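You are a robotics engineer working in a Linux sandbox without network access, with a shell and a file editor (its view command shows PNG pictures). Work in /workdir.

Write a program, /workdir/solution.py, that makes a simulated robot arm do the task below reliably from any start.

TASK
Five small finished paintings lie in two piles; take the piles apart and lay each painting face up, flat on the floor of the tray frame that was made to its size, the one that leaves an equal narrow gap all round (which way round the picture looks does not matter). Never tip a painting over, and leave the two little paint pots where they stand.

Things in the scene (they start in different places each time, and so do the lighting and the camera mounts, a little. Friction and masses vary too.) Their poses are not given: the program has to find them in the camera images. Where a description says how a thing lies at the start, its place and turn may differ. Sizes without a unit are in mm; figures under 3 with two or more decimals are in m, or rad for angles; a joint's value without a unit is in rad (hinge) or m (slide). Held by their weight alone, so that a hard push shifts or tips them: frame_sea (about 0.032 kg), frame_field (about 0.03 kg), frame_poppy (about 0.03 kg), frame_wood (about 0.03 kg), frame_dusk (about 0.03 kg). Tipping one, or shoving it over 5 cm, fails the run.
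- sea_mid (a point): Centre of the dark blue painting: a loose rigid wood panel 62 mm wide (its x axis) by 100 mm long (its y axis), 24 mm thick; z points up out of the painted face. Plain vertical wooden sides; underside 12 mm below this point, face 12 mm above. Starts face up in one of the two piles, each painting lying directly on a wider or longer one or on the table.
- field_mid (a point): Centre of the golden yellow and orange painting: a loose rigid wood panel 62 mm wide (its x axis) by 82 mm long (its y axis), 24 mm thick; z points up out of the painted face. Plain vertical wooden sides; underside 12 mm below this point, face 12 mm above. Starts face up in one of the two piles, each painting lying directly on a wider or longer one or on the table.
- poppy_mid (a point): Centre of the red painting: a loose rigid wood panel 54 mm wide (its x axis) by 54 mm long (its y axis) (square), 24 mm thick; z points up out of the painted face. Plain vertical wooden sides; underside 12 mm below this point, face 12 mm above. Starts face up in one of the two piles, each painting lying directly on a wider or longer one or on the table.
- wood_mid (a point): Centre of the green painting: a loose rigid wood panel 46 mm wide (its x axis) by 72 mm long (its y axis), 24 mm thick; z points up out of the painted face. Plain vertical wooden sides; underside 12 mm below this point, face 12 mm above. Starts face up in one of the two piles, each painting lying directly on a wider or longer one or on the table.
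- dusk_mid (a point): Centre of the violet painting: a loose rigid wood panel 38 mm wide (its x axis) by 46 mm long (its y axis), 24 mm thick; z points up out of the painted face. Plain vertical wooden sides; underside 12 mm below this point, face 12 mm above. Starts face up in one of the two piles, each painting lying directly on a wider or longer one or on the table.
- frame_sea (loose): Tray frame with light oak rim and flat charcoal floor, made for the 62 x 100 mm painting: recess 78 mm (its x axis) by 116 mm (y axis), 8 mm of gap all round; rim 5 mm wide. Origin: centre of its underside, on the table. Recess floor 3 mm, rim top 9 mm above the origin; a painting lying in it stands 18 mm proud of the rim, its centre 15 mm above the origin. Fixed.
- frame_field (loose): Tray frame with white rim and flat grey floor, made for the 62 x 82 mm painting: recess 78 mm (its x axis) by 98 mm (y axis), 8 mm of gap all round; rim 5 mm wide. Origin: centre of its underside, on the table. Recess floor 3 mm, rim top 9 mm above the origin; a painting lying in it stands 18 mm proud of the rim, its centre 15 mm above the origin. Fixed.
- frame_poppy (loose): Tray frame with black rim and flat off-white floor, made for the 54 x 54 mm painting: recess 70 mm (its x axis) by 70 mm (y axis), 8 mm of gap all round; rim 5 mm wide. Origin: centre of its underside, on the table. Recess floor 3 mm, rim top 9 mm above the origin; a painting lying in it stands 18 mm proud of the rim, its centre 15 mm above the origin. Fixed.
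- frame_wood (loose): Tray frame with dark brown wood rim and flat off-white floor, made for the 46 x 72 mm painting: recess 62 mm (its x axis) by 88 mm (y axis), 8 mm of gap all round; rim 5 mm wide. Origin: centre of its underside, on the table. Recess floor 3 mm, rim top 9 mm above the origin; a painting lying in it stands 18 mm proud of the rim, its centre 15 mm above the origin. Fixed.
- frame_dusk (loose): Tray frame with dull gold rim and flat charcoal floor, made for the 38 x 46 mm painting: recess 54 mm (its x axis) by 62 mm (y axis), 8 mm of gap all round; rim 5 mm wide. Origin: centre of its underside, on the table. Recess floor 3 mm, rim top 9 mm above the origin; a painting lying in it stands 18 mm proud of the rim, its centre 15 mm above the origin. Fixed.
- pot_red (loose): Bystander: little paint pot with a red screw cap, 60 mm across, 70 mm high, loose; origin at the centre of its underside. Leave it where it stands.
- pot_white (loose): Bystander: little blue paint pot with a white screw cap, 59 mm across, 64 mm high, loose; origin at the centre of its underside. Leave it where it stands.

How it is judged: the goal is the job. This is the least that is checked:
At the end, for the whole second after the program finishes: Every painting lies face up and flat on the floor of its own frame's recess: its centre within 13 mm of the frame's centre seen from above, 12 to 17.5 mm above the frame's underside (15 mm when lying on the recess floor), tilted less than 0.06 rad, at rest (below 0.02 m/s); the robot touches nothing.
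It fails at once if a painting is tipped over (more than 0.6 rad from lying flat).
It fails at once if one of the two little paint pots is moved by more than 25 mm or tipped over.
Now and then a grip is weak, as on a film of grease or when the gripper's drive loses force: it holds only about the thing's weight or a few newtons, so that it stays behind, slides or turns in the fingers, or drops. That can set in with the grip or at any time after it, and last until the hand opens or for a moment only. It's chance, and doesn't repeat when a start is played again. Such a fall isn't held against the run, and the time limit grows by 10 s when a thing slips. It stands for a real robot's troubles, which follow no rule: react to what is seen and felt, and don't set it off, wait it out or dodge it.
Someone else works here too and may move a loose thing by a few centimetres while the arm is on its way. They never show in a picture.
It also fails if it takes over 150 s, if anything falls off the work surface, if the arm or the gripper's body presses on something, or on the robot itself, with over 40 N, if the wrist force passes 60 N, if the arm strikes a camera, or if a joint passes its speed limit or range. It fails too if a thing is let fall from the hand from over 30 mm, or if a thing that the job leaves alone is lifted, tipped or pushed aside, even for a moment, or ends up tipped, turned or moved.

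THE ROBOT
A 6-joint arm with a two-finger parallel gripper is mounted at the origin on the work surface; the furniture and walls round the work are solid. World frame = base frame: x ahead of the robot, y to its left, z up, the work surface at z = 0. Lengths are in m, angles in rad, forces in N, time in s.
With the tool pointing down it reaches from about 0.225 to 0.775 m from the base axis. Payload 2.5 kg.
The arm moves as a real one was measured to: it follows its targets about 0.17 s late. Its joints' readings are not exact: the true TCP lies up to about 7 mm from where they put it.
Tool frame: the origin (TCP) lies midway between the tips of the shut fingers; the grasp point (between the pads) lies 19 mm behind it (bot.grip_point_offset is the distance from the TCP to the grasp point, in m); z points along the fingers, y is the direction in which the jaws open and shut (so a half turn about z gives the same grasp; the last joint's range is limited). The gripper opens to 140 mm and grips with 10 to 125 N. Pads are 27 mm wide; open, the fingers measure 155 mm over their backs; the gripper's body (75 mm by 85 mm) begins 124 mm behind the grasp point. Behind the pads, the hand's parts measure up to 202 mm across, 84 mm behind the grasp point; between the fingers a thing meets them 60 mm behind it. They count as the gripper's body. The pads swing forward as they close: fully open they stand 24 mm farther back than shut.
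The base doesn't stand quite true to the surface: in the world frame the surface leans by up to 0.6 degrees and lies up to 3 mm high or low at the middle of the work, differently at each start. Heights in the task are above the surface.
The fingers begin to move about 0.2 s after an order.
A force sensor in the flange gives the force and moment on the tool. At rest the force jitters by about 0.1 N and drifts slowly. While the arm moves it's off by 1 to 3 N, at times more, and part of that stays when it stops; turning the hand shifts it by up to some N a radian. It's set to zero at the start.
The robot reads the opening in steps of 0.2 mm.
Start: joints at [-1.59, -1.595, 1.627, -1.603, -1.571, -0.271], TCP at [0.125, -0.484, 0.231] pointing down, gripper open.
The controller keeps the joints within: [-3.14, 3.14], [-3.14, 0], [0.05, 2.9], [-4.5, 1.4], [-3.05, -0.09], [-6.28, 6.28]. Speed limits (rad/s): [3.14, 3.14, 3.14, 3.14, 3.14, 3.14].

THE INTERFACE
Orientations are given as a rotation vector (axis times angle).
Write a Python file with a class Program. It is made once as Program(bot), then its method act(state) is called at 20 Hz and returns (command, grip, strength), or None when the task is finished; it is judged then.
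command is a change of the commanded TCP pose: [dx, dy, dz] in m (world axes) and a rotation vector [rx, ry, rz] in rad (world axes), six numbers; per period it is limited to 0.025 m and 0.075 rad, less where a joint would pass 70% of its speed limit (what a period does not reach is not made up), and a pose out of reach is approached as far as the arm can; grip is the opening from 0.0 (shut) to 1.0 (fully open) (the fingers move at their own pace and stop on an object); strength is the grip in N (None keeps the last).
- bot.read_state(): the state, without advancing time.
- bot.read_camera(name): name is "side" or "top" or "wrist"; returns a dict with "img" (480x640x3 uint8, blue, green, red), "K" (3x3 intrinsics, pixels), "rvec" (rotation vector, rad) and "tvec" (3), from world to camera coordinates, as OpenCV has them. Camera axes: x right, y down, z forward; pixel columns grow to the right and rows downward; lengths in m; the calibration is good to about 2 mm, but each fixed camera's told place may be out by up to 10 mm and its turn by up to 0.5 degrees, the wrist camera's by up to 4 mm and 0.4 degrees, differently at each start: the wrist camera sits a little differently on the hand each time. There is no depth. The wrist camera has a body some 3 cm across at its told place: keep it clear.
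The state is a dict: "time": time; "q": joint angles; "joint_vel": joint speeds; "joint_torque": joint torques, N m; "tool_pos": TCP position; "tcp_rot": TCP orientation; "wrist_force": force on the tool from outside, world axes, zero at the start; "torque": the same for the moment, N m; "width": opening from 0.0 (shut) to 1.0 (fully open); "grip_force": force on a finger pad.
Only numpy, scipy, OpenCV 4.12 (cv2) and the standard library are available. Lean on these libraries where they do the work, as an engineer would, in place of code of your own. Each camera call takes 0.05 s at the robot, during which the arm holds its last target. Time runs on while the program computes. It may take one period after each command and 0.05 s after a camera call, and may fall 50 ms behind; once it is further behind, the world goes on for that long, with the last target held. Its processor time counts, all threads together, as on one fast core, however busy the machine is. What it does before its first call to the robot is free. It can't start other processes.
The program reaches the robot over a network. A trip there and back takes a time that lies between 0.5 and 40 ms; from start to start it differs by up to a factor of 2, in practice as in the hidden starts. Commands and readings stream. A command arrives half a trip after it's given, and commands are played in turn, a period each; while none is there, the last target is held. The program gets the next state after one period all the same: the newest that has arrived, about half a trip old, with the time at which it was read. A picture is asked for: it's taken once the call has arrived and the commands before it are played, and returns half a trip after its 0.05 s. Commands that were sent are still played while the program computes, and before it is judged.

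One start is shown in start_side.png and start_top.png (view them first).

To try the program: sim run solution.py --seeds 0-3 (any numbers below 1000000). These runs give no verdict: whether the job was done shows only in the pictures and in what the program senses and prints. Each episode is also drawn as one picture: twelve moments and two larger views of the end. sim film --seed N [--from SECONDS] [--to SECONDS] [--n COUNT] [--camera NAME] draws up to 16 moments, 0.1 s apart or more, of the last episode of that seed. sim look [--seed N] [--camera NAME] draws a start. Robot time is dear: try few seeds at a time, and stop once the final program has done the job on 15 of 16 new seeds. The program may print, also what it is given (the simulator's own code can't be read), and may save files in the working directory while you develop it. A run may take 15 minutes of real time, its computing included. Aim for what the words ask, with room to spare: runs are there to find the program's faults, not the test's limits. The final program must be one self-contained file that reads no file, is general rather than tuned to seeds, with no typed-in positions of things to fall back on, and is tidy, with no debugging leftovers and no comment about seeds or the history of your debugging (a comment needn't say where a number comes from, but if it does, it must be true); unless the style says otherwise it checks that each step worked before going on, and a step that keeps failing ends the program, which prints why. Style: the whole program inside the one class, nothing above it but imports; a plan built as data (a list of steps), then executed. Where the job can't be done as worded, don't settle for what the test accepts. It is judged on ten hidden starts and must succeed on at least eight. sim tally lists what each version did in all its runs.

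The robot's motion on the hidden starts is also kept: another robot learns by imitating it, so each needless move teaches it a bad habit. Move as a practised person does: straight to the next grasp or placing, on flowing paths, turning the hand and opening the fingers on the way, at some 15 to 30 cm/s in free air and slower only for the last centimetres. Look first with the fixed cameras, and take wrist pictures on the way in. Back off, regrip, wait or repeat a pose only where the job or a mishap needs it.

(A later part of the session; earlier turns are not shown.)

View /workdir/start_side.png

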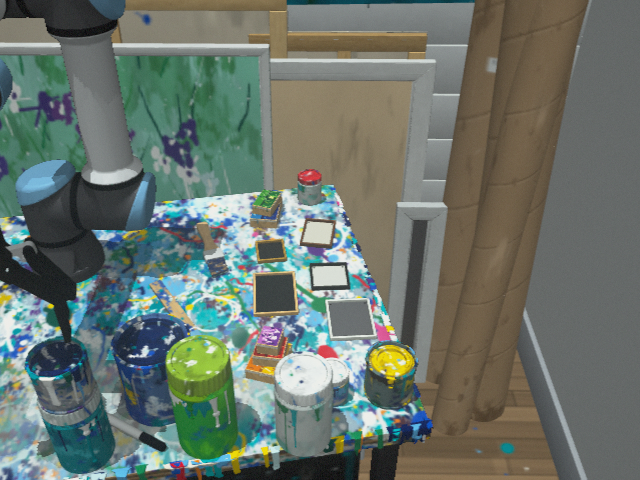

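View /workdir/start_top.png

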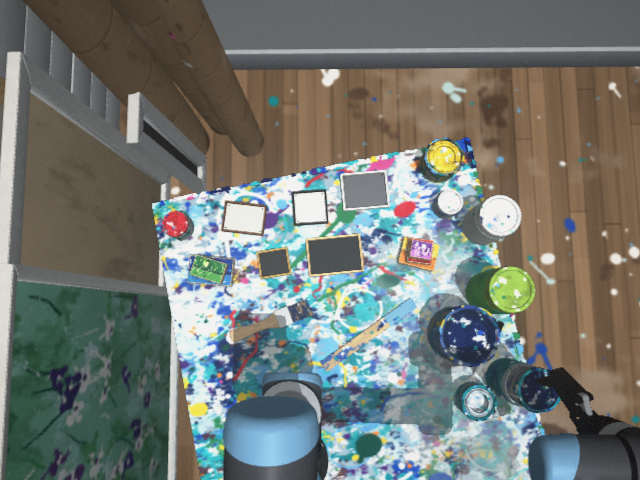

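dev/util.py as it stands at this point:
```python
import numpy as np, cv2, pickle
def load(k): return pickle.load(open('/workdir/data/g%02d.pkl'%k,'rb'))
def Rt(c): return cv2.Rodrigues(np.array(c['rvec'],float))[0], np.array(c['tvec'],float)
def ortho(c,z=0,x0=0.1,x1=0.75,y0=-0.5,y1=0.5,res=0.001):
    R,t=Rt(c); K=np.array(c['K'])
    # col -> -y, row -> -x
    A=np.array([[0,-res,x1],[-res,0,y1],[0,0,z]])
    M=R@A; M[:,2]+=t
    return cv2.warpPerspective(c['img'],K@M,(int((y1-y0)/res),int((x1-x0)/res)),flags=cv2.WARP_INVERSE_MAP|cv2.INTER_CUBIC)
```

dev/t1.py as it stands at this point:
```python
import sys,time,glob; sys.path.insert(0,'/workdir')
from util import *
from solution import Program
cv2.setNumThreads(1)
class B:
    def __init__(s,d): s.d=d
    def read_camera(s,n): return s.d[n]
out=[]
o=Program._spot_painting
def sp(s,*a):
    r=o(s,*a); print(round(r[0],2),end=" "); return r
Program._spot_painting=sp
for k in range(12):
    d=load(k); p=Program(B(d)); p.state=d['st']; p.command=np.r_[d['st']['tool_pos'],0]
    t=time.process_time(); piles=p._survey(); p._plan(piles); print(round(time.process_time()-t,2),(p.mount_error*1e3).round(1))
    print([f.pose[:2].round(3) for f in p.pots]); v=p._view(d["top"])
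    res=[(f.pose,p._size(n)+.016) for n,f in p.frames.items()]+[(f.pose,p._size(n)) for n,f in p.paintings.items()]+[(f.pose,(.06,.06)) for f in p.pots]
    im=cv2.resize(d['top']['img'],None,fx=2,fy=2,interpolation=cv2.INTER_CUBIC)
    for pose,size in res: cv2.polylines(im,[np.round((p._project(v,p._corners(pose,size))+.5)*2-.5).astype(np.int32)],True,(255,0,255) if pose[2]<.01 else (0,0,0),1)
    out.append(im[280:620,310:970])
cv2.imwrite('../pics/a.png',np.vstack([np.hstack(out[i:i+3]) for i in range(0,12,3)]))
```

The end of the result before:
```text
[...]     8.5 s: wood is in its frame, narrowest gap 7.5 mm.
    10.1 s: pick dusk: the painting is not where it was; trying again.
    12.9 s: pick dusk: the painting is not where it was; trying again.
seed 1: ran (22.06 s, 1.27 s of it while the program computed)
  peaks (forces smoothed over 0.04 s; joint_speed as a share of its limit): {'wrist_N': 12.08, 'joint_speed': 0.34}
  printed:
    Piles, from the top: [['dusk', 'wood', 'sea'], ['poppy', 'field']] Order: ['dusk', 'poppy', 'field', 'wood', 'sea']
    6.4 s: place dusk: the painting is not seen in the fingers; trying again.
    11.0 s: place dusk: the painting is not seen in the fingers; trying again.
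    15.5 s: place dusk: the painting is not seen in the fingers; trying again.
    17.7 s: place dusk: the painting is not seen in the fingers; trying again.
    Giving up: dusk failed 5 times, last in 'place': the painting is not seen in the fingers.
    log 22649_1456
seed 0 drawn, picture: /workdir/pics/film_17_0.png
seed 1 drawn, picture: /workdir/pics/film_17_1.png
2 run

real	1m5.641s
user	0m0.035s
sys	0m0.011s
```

View /workdir/pics/film_17_0.png

```bash
cd /workdir/dev; cat > show.py <<'E'
import sys,glob,os; sys.path.insert(0,'/workdir')
from util import *
np.set_printoptions(precision=1,suppress=True,linewidth=170)
f=glob.glob('../data/r*%s*.pkl'%sys.argv[1])[0]; d=pickle.load(open(f,'rb'))
a,b=float(sys.argv[2]),float(sys.argv[3]); ims=[]
for c in d['pics']:
    if not a<=c['t']<=b: continue
    im=c['img'].copy()
    if 'free' in c and c['name']=='wrist':
        cs,_=cv2.findContours((~c['free']).astype(np.uint8),cv2.RETR_LIST,cv2.CHAIN_APPROX_NONE); cv2.drawContours(im,cs,-1,(0,255,255),1)
    for size,pose,tilt,share,sides,P,tool in c['fits']:
        print('%.2f'%c['t'],c['name'],size*1e3,pose*[1e3,1e3,1e3,57.3],tilt*57.3,'%.2f'%share,sides*1e3,'' if tool is None else tool*[1e3,1e3,1e3,57.3])
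        cs,sn=np.cos(pose[3]),np.sin(pose[3]); q=np.array([[1,1],[-1,1],[-1,-1],[1,-1]])*size/2@np.array([[cs,sn],[-sn,cs]])+pose[:2]
        q=np.c_[q,[pose[2]]*4,[1]*4]@P.T; cv2.polylines(im,[np.round(q[:,:2]/q[:,2:]*16).astype(np.int32)],True,(255,0,255),1,shift=4)
    cv2.putText(im,'%.2f'%c['t'],(5,25),0,.8,(0,0,255),2); ims.append(im)
ims=ims[:12]
while len(ims)%3: ims.append(ims[0]*0)
cv2.imwrite('../pics/a.png',np.vstack([np.hstack(ims[i:i+3]) for i in range(0,len(ims),3)]))
if len(sys.argv)>4:
    for st,c,o,ct in d['log']:
        if a<=st['time']<=b: print('%.2f'%st['time'],c*[1e3,1e3,1e3,57.3],st['tool_pos']*1e3,st['wrist_force'],'%.0f %.1f g%.1f cpu%.0f'%(o*1e3,st['width']*140,st['grip_force'],ct*1e3))
E
python3 show.py 22649 0 11.5 1 | head -150
```

View /workdir/pics/a.png

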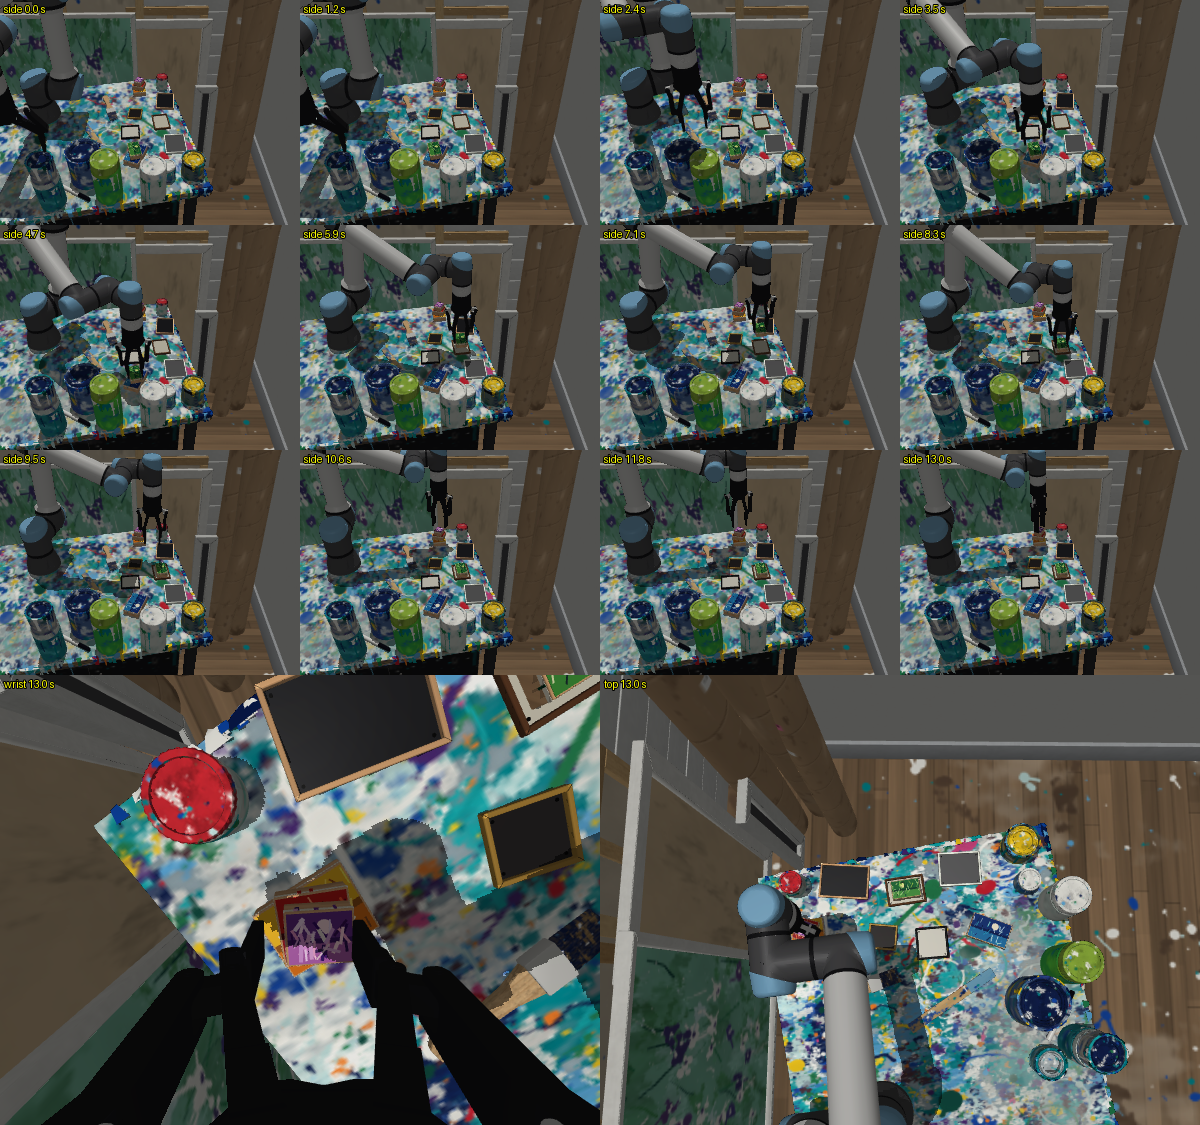

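```text
0.00 top [70. 70.] [543.5 -29.6   6.    6.3] [-0.  0.] 1.00 [65. 65. 65. 65.] 
0.00 top [54. 62.] [569.4 100.2   6.    8. ] [-0.  0.] 1.00 [57.5 57.5 50.  50. ] 
0.00 top [62. 88.] [422.1 -99.1   6.    0.7] [0. 0.] 1.00 [82.5 82.5 57.5 57.5] 
0.00 top [ 78. 116.] [ 610.5 -173.9    5.9    5.1] [0. 0.] 1.00 [112.5 112.5  72.5  72.5] 
0.00 top [78. 98.] [411.1  85.9   6.   10.8] [-0.  0.] 1.00 [92.5 92.5 72.5 72.5] 
2.41 wrist [35.2 43.2] [ 423.  -284.1   67.9   19.5] [0. 0.] 1.00 [37.5 37.5 30.  30. ] [ 343.4 -323.2  230.2   17.1]
2.41 wrist [ 78. 116.] [ 622.9 -186.9    5.9    5.5] [-0.2 -0.1] 0.84 [112.5 112.5  15.   72.5] [ 343.4 -323.2  230.2   17.1]
3.09 wrist [35.2 43.2] [ 421.9 -284.9   71.9   19.6] [0. 0.] 1.00 [37.5 37.5 30.  30. ] [ 418.8 -280.5  126.9   19. ]
5.47 top [54. 62.] [569.4 100.2   6.    8. ] [-0.  0.] 1.00 [57.5 57.5 50.  50. ] 
6.36 wrist [35.2 43.2] [578.5  82.6  77.9   8.2] [ 0.1 -0.1] 1.00 [ 0.  0. 20. 30.] [578.5  82.3  63.1   8.2]
6.36 wrist [35.2 43.2] [578.5  82.8  77.1   8.3] [0.8 0.1] 1.00 [ 0.  0. 20. 30.] [578.5  82.3  63.1   8.2]
6.79 wrist [35.2 43.2] [579.4  83.6  31.3  12.2] [8.4 2.2] 1.00 [37.5 37.5 30.  30. ] [580.3  86.6  64.9   8. ]
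7.67 wrist [35.2 43.2] [574.6  84.7  25.5  15.6] [ 0.9 -0.5] 1.00 [37.5 37.5 30.  30. ] [580.1  86.3  65.9  -3. ]
7.67 wrist [70. 70.] [556.2 -41.5   6.    6.6] [0. 0.] 0.97 [65.  65.  65.  57.5] [580.1  86.3  65.9  -3. ]
7.67 wrist [54. 62.] [578.4  88.8   6.    9.2] [-0.1 -0. ] 0.88 [45. 40. 50. 50.] [580.1  86.3  65.9  -3. ]
7.67 wrist [78. 98.] [420.   73.7   5.6  11.4] [-0.1  0. ] 0.70 [92.5  0.  65.  72.5] [580.1  86.3  65.9  -3. ]
9.30 wrist [35.2 43.2] [576.2  83.6  25.4  15.3] [ 1.1 -1.2] 1.00 [37.5 37.5 30.  30. ] [575.   84.6  58.9 -73.7]
10.53 top [54. 62.] [567.1  93.8   6.    2.6] [-0.  0.] 0.29 [27.5  0.   7.5 27.5] 
10.53 top [54. 62.] [598.7  78.2   6.  -22.9] [0. 0.] 0.48 [22.5 35.  20.  25. ] 
11.01 wrist [35.2 43.2] [577.   83.6  49.9  12.2] [-0.7  0.1] 1.00 [32.5 35.   0.   0. ] [577.2  85.8  35.7 -77.4]
11.01 wrist [35.2 43.2] [576.9  85.8  49.   12.5] [-0.  -0.7] 1.00 [32.5 37.5  0.   0. ] [577.2  85.8  35.7 -77.4]
11.38 wrist [35.2 43.2] [578.1  90.3  29.5   5.6] [-3.   1.1] 1.00 [37.5 37.5 30.  30. ] [578.2  88.2  40.7 -80.1]
0.00 [ 125.1 -483.9  231.2   14.4] [ 124.6 -484.2  231.2] [0. 0. 0.] 140 140.0 g0.0 cpu1002
1.06 [ 126.7 -482.7  231.2   14.5] [ 124.6 -484.2  231.2] [ 0.1 -0.2 -0. ] 140 140.0 g0.0 cpu0
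1.11 [ 129.2 -480.8  231.2   14.5] [ 124.6 -484.2  231.2] [-0.3  0.2  0.1] 140 140.0 g0.0 cpu0
1.16 [ 132.8 -478.1  231.2   14.5] [ 124.8 -484.1  231.2] [-0.6 -0.3 -0. ] 140 140.0 g0.0 cpu1
1.21 [ 137.4 -474.7  231.2   14.6] [ 125.3 -483.7  231.2] [-0.2 -0.2 -0.3] 140 140.0 g0.0 cpu0
1.26 [ 142.9 -470.6  231.2   14.7] [ 126.6 -482.8  231.2] [-0.5  0.1 -0. ] 140 140.0 g0.0 cpu0
1.31 [ 149.4 -465.9  231.2   14.7] [ 128.6 -481.3  231.1] [-0.6 -0.1  0.7] 140 140.0 g0.0 cpu0
1.36 [ 156.7 -460.5  231.2   14.8] [ 131.5 -479.1  231.2] [-0.6 -0.4  0. ] 140 140.0 g0.0 cpu0
1.41 [ 164.8 -454.5  231.2   14.9] [ 135.4 -476.2  231.1] [-0.3 -0.4 -0.2] 140 140.0 g0.0 cpu0
1.46 [ 173.7 -447.9  231.2   15. ] [ 140.2 -472.8  231.1] [-0.4  0.3 -0.4] 140 140.0 g0.0 cpu0
1.51 [ 183.2 -440.8  231.2   15.2] [ 145.9 -468.6  231.2] [-0.7 -0.2  0.3] 140 140.0 g0.0 cpu0
1.56 [ 193.4 -433.3  231.2   15.3] [ 152.5 -463.8  231.2] [-1.  -0.3  0.2] 58 140.0 g0.0 cpu0
1.61 [ 204.1 -425.3  231.2   15.4] [ 160.  -458.3  231.2] [-1.1  0.7 -0.8] 58 140.0 g0.0 cpu0
1.66 [ 215.3 -417.   231.2   15.5] [ 168.2 -452.3  231.2] [-0.6  0.4 -0.8] 58 140.0 g0.0 cpu0
1.71 [ 226.9 -408.5  231.2   15.7] [ 177.2 -445.8  231.2] [-0.9 -0.6 -0.5] 58 140.0 g0.0 cpu0
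1.76 [ 238.7 -399.7  231.2   15.8] [ 186.8 -438.7  231.2] [-1.2 -0.5 -0.1] 58 140.0 g0.0 cpu0
1.81 [ 250.8 -390.7  231.2   16. ] [ 197.  -431.2  231.2] [-0.7  0.5  0.4] 58 137.7 g0.0 cpu0
1.86 [ 263.1 -381.6  231.2   16.1] [ 207.8 -423.4  231.2] [-0.5  0.2  1.2] 58 126.0 g0.0 cpu0
1.91 [ 275.4 -372.6  231.2   16.3] [ 219.  -415.2  231.2] [0.3 0.2 0.5] 58 113.5 g0.0 cpu0
1.96 [ 287.6 -363.5  231.2   16.4] [ 230.5 -406.7  231.2] [-0.1 -0.2 -0.4] 58 101.1 g0.0 cpu0
2.01 [ 299.7 -354.5  231.2   16.6] [ 242.3 -398.1  231.3] [ 0.2 -0.3 -0.8] 58 88.6 g0.0 cpu0
2.06 [ 311.6 -345.7  231.2   16.7] [ 254.3 -389.2  231.3] [-0.9  0.  -0.3] 58 75.9 g0.0 cpu0
2.11 [ 323.2 -337.2  231.2   16.9] [ 266.4 -380.3  231.2] [-0.4  0.6 -0.4] 58 63.4 g0.0 cpu0
2.16 [ 334.3 -328.9  231.2   17. ] [ 278.5 -371.3  231.2] [ 0.5  0.5 -0.6] 58 58.1 g0.0 cpu0
2.21 [ 345.1 -320.9  231.2   17.2] [ 290.6 -362.4  231.2] [ 0.9  1.1 -0.3] 58 58.0 g0.0 cpu0
2.26 [ 355.2 -313.4  230.1   17.3] [ 302.5 -353.6  231.2] [1.  0.9 0.1] 58 58.0 g0.0 cpu0
2.31 [ 364.8 -306.3  226.8   17.4] [ 314.1 -344.9  231.2] [0.9 0.3 0.5] 58 58.0 g0.0 cpu0
2.36 [ 373.6 -299.7  221.5   17.5] [ 325.4 -336.5  231.2] [0.2 0.3 0.7] 58 58.0 g0.0 cpu0
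2.41 [ 381.8 -293.7  214.2   17.6] [ 336.4 -328.4  230.9] [ 0.3 -0.   0.9] 58 58.0 g0.0 cpu17
2.54 [ 389.2 -288.5  205.3   17.7] [ 361.5 -309.4  225.7] [ 1.6  1.8 -0.4] 58 58.0 g0.0 cpu16
2.59 [ 396.  -284.4  194.9   17.9] [ 367.  -305.1  223.7] [0.2 1.  0.4] 58 58.0 g0.0 cpu0
2.64 [ 402.2 -281.2  183.4   18. ] [ 372.2 -301.3  220.8] [0.1 0.1 1.7] 58 58.0 g0.0 cpu0
2.69 [ 407.6 -279.1  171.2   18.2] [ 378.2 -297.2  215.9] [-0.1 -0.   1.6] 58 58.0 g0.0 cpu0
2.74 [ 412.1 -278.   158.8   18.4] [ 384.7 -292.9  209. ] [-0.1 -0.3  1.9] 58 58.0 g0.0 cpu0
2.79 [ 415.8 -277.7  146.5   18.6] [ 391.1 -288.9  200.4] [0.2 0.6 1.6] 58 58.0 g0.0 cpu0
2.84 [ 418.4 -278.3  134.8   18.8] [ 397.2 -285.5  190.3] [0.7 0.5 0.9] 58 58.0 g0.0 cpu0
2.89 [ 420.  -279.5  124.1   19. ] [ 402.9 -282.8  179.3] [0.2 1.  0.8] 58 58.0 g0.0 cpu0
2.94 [ 421.  -281.   114.8   19.2] [ 407.8 -281.   167.7] [-0.   0.5  0.7] 58 58.0 g0.0 cpu0
2.99 [ 421.8 -282.3  107.2   19.3] [ 412.  -280.   155.9] [ 0.2  0.5 -0.1] 58 58.0 g0.0 cpu0
3.04 [ 422.5 -283.3  101.5   19.4] [ 415.2 -279.7  144.4] [ 0.5  0.2 -0.6] 58 58.0 g0.0 cpu0
3.09 [ 422.8 -283.9   97.6   19.5] [ 417.6 -280.1  133.6] [ 0.5  0.8 -1.3] 58 58.0 g0.0 cpu59
3.23 [ 422.7 -284.3   95.    19.5] [ 421.  -282.   111.2] [ 1.2  0.3 -1.7] 58 58.0 g0.0 cpu0
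3.27 [ 422.5 -284.5   92.5   19.5] [ 421.6 -282.5  106.8] [ 0.7  0.5 -0.6] 58 58.0 g0.0 cpu0
3.33 [ 422.2 -284.7   89.    19.6] [ 422.1 -283.   103.4] [0.2 0.6 0.1] 58 58.0 g0.0 cpu0
3.38 [ 422.  -284.8   84.5   19.6] [ 422.3 -283.5  100.3] [ 0.2  0.4 -0. ] 58 58.0 g0.0 cpu1
3.42 [ 421.9 -284.9   79.1   19.6] [ 422.4 -283.9   97.5] [0.8 0.9 0.3] 58 58.0 g0.0 cpu0
3.48 [ 421.9 -284.9   73.5   19.6] [ 422.4 -284.2   94.4] [0.9 0.4 0.5] 58 58.0 g0.0 cpu0
3.52 [ 421.9 -284.9   68.3   19.6] [ 422.4 -284.5   91. ] [0.1 0.4 0.5] 58 58.0 g0.0 cpu0
3.58 [ 421.9 -284.9   63.7   19.6] [ 422.3 -284.7   86.9] [0.5 0.2 0.3] 58 58.0 g0.0 cpu0
3.62 [ 421.9 -284.9   60.3   19.6] [ 422.2 -284.8   82.3] [ 0.6  0.1 -0.2] 58 58.0 g0.0 cpu0
3.67 [ 421.9 -284.9   58.1   19.6] [ 422.1 -284.9   77.4] [ 0.1  0.2 -0.1] 58 58.0 g0.0 cpu1
3.73 [ 421.9 -284.9   57.4   19.6] [ 422.1 -284.9   72.4] [ 0.9  0.7 -0.5] 58 58.0 g0.0 cpu0
3.77 [ 421.9 -284.9   57.4   19.6] [ 422.  -284.8   68. ] [ 0.5  0.6 -0.2] 0 58.0 g0.0 cpu0
3.83 [ 421.9 -284.9   57.4   19.6] [ 421.9 -284.8   64.2] [ 0.5  0.4 -0.8] 0 58.0 g0.0 cpu0
3.88 [ 421.9 -284.9   57.4   19.6] [ 421.9 -284.8   61.5] [ 0.3  0.8 -0.5] 0 58.0 g0.0 cpu0
3.92 [ 421.9 -284.9   57.4   19.6] [ 421.9 -284.8   59.7] [ 0.4  0.2 -0.1] 0 58.0 g0.0 cpu0
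3.98 [ 421.9 -284.9   57.4   19.6] [ 421.9 -284.8   58.6] [ 0.1  0.5 -0.1] 0 58.0 g0.0 cpu0
4.03 [ 421.9 -284.9   57.4   19.6] [ 421.9 -284.8   58. ] [-0.3  0.1  0. ] 0 55.7 g0.0 cpu0
4.08 [ 421.9 -284.9   57.4   19.6] [ 421.9 -284.8   57.8] [ 0.3  0.5 -0.3] 0 43.9 g0.0 cpu0
4.12 [ 421.9 -284.9   57.4   19.6] [ 422.1 -285.    57.8] [0.4 0.8 0.2] 0 36.8 g25.5 cpu0
4.17 [ 422.2 -284.3   58.2   19.5] [ 422.1 -285.    57.8] [-0.3  1.3  5.5] 0 36.8 g26.0 cpu10
4.22 [ 422.9 -282.7   60.6   19.5] [ 422.1 -285.    57.8] [-0.5  1.5  5.8] 0 36.8 g26.0 cpu0
4.28 [ 424.  -280.    64.2   19.4] [ 422.1 -285.    57.8] [-0.3  0.8  4.1] 0 36.8 g25.9 cpu0
4.33 [ 425.6 -276.2   68.4   19.3] [ 422.1 -284.7   57.9] [ 0.1  0.1 -1.1] 0 36.8 g25.5 cpu0
4.38 [ 427.7 -271.4   72.7   19.1] [ 422.2 -284.    58.5] [ 0.2  0.  -1.1] 0 36.8 g25.5 cpu0
4.42 [ 430.2 -265.6   76.3   19. ] [ 422.7 -282.6   60.2] [ 0.1 -1.  -1. ] 0 36.8 g25.5 cpu0
4.47 [ 433.1 -258.8   78.7   18.8] [ 423.6 -280.5   62.8] [ 0.  -0.5 -1.1] 0 36.8 g25.5 cpu0
4.53 [ 436.4 -251.    79.5   18.5] [ 425.  -277.5   66.1] [ 0.9  0.  -0.9] 0 36.8 g25.5 cpu1
4.58 [ 440.  -242.4   79.5   18.2] [ 426.8 -273.5   69.7] [ 0.8 -0.5 -0.1] 0 36.8 g25.5 cpu0
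4.62 [ 444.1 -232.9   79.5   17.9] [ 429.  -268.6   73. ] [ 0.8 -0.7 -0.3] 0 36.8 g25.5 cpu0
4.67 [ 448.4 -222.7   79.5   17.6] [ 431.6 -262.6   75.5] [ 0.2 -1.2 -0.6] 0 36.8 g25.5 cpu0
4.72 [ 453.1 -211.7   79.5   17.3] [ 434.7 -255.7   77.2] [ 0.3 -0.6  0. ] 0 36.8 g25.5 cpu0
4.78 [ 458.1 -200.1   79.5   16.9] [ 438.  -247.8   78.2] [ 0.2 -0.5 -0.1] 0 36.8 g25.5 cpu0
4.83 [ 463.3 -187.8   79.5   16.5] [ 441.8 -239.1   78.8] [ 0.1  0.  -0.8] 0 36.8 g25.5 cpu0
4.88 [ 468.7 -175.1   79.5   16.1] [ 445.9 -229.5   79.1] [ 0.4 -0.3 -0.2] 0 36.8 g25.5 cpu0
4.92 [ 474.3 -161.9   79.5   15.7] [ 450.3 -219.2   79.3] [-0.3 -0.3 -1.2] 0 36.8 g25.5 cpu0
4.97 [ 480.1 -148.3   79.5   15.3] [ 455.1 -208.2   79.4] [-0.3 -0.8 -0.1] 0 36.8 g25.4 cpu0
5.03 [ 486.  -134.5   79.5   14.9] [ 460.1 -196.6   79.4] [-0.2 -0.7 -0.7] 0 36.8 g25.4 cpu0
5.08 [ 492.  -120.4   79.5   14.4] [ 465.3 -184.4   79.4] [-0.5 -0.  -0.7] 0 36.8 g25.4 cpu0
5.12 [ 498.  -106.2   79.5   14. ] [ 470.8 -171.7   79.4] [ 0.4 -0.7 -0.2] 0 36.8 g25.4 cpu0
5.17 [504.1 -92.   79.5  13.6] [ 476.5 -158.6   79.5] [-0.3 -0.9 -0.6] 0 36.8 g25.4 cpu0
5.22 [510.2 -77.8  79.5  13.1] [ 482.2 -145.2   79.5] [ 0.1  0.4 -0.6] 0 36.8 g25.4 cpu0
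5.28 [516.1 -63.7  79.5  12.7] [ 488.1 -131.4   79.4] [ 0.6 -0.7 -0.8] 0 36.8 g25.4 cpu1
5.33 [522.  -49.9  79.5  12.3] [ 494.1 -117.5   79.5] [-0.9 -0.5 -0.2] 0 36.8 g25.4 cpu0
5.38 [527.8 -36.3  79.5  11.8] [ 500.1 -103.5   79.5] [-0.3 -0.5 -1.8] 0 36.8 g25.4 cpu0
5.42 [533.4 -23.1  79.5  11.4] [506.1 -89.4  79.5] [-0.1 -0.4 -1.6] 0 36.8 g25.4 cpu0
5.47 [538.9 -10.4  79.5  11. ] [512.1 -75.4  79.5] [-0.2 -0.1 -0.9] 0 36.8 g25.4 cpu22
5.61 [544.1   1.9  79.5  10.6] [526.5 -41.   79.6] [ 1.   2.5 -0.8] 0 36.8 g25.4 cpu0
5.66 [549.   13.5  79.5  10.3] [529.7 -33.   79.5] [-0.2 -0.2 -0.6] 0 36.8 g25.4 cpu0
5.71 [553.7  24.5  79.5   9.9] [532.9 -25.2  79.5] [-0.8 -1.3 -1.7] 0 36.8 g25.4 cpu0
5.76 [558.1  34.7  79.5   9.6] [536.8 -16.1  79.5] [-0.8 -0.4 -1.1] 0 36.8 g25.4 cpu0
5.81 [562.1  44.2  79.5   9.3] [541.2  -6.   79.5] [-0.8 -0.7 -1. ] 0 36.8 g25.4 cpu0
5.86 [565.8  52.8  79.5   9.1] [545.8   4.7  79.6] [ 0.  -0.4 -0.7] 0 36.8 g25.4 cpu0
5.91 [569.1  60.6  79.5   8.8] [550.3  15.3  79.6] [-0.6  0.7 -1.2] 0 36.8 g25.4 cpu0
5.96 [572.   67.4  79.5   8.6] [554.7  25.7  79.6] [-0.6 -0.1 -1.1] 0 36.8 g25.4 cpu0
6.01 [574.5  73.2  78.4   8.4] [558.8  35.5  79.5] [-0.2  0.2 -0.6] 0 36.8 g25.4 cpu0
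6.06 [576.5  78.   75.1   8.3] [562.7  44.6  79.5] [ 0.2 -0.2 -0.3] 0 36.8 g25.4 cpu0
6.11 [578.1  81.8  70.    8.2] [566.1  52.9  79.5] [-0.4  0.9 -0.6] 0 36.8 g25.4 cpu0
6.16 [579.3  84.5  63.8   8.1] [569.3  60.3  79.2] [ 0.5  0.4 -0.6] 0 36.8 g25.4 cpu0
6.21 [580.   86.1  57.1   8. ] [572.1  66.9  78. ] [-0.2  0.5  0.6] 0 36.8 g25.4 cpu0
6.26 [580.2  86.7  50.9   8. ] [574.5  72.5  75.6] [-0.1  0.9  0.5] 0 36.8 g25.4 cpu0
6.31 [580.2  86.7  45.9   8. ] [576.4  77.   71.7] [0.2 0.2 0.1] 0 36.8 g25.4 cpu0
6.36 [580.2  86.7  65.9   8. ] [577.9  80.6  66.8] [ 0.   0.8 -0.3] 58 36.8 g25.4 cpu86
6.49 [580.2  86.7  65.9   8. ] [579.5  85.3  52.8] [-0.  -0.2 -1.9] 58 36.8 g25.4 cpu0
6.54 [580.2  86.7  65.9   8. ] [579.5  85.9  50.3] [-0.3  0.3 -4.1] 58 36.8 g25.4 cpu0
6.59 [580.2  86.7  65.9   8. ] [579.2  86.3  52.6] [-0.5 -0.1 -2.2] 58 36.8 g25.4 cpu0
6.64 [580.2  86.7  65.9   8. ] [579.9  86.4  57.4] [-0.3 -0.2  0.2] 58 36.8 g25.4 cpu0
6.69 [580.2  86.7  65.9   8. ] [580.3  86.5  61.1] [-0.7 -0.3  1.1] 58 39.2 g0.0 cpu0
6.74 [580.2  86.7  65.9   8. ] [580.4  86.6  63.3] [-0.3 -0.4  0.6] 58 50.8 g0.0 cpu0
6.79 [580.2  86.6  65.9   7.9] [580.4  86.6  64.5] [ 0.1 -0.1 -0.1] 58 57.6 g0.0 cpu201
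7.07 [580.2  86.6  65.9   7.6] [580.2  86.7  65.8] [ 0.1  0.1 -0.4] 58 58.0 g0.0 cpu0
7.12 [580.2  86.6  65.9   7. ] [580.2  86.7  65.8] [-0.4  0.  -0.1] 58 58.0 g0.0 cpu0
7.17 [580.2  86.6  65.9   6.2] [580.2  86.7  65.8] [-0.1 -0.2 -0.3] 58 58.0 g0.0 cpu0
7.22 [580.2  86.6  65.9   5.2] [580.2  86.7  65.9] [-0.   0.4 -0.1] 58 58.0 g0.0 cpu0
7.27 [580.2  86.5  65.9   4. ] [580.2  86.6  65.9] [-0.1 -0.3 -0.2] 58 58.0 g0.0 cpu0
7.32 [580.2  86.5  65.9   2.5] [580.2  86.6  65.8] [-0.4 -0.4  0.2] 58 58.0 g0.0 cpu0
7.37 [580.1  86.4  65.9   0.9] [580.2  86.6  65.9] [-0.6 -0.3  0.2] 58 58.0 g0.0 cpu0
7.42 [580.1  86.3  65.9  -0.9] [580.2  86.5  65.9] [-0.7 -0.4 -0.4] 58 58.0 g0.0 cpu0
7.47 [580.1  86.3  65.9  -2.9] [580.2  86.5  65.9] [-0.4 -0.5  0.2] 58 58.0 g0.0 cpu0
7.52 [580.1  86.2  65.9  -5.1] [580.2  86.5  65.9] [-0.8 -0.3  0.1] 58 58.0 g0.0 cpu0
7.57 [580.1  86.1  65.9  -7.4] [580.1  86.4  65.9] [-1.1 -0.4 -0.3] 58 58.0 g0.0 cpu0
7.62 [580.   86.   65.9  -9.9] [580.1  86.4  65.9] [-1.1 -0.1 -0.8] 58 58.0 g0.0 cpu0
7.67 [580.   85.9  65.9 -12.5] [580.1  86.3  65.9] [-0.8 -1.1 -0.2] 66 58.0 g0.0 cpu38
7.80 [580.   85.8  65.9 -15.3] [580.1  86.1  65.9] [-1.5 -0.6  0.6] 66 58.0 g0.0 cpu39
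7.85 [580.   85.7  65.9 -18.1] [580.1  86.1  65.9] [-1.6 -0.1 -0.2] 66 58.0 g0.0 cpu28
7.90 [579.9  85.6  65.8 -21. ] [580.   86.   65.8] [-1.5 -0.6 -0.1] 66 58.0 g0.0 cpu19
7.95 [579.9  85.5  65.8 -24. ] [580.   86.   65.9] [-0.9 -0.6  0.1] 66 58.0 g0.0 cpu0
8.00 [579.8  85.4  65.7 -27. ] [580.   85.9  65.9] [-1.8 -0.2  0.3] 66 60.4 g0.0 cpu0
Exception ignored on flushing sys.stdout:
BrokenPipeError: [Errno 32] Broken pipe
```

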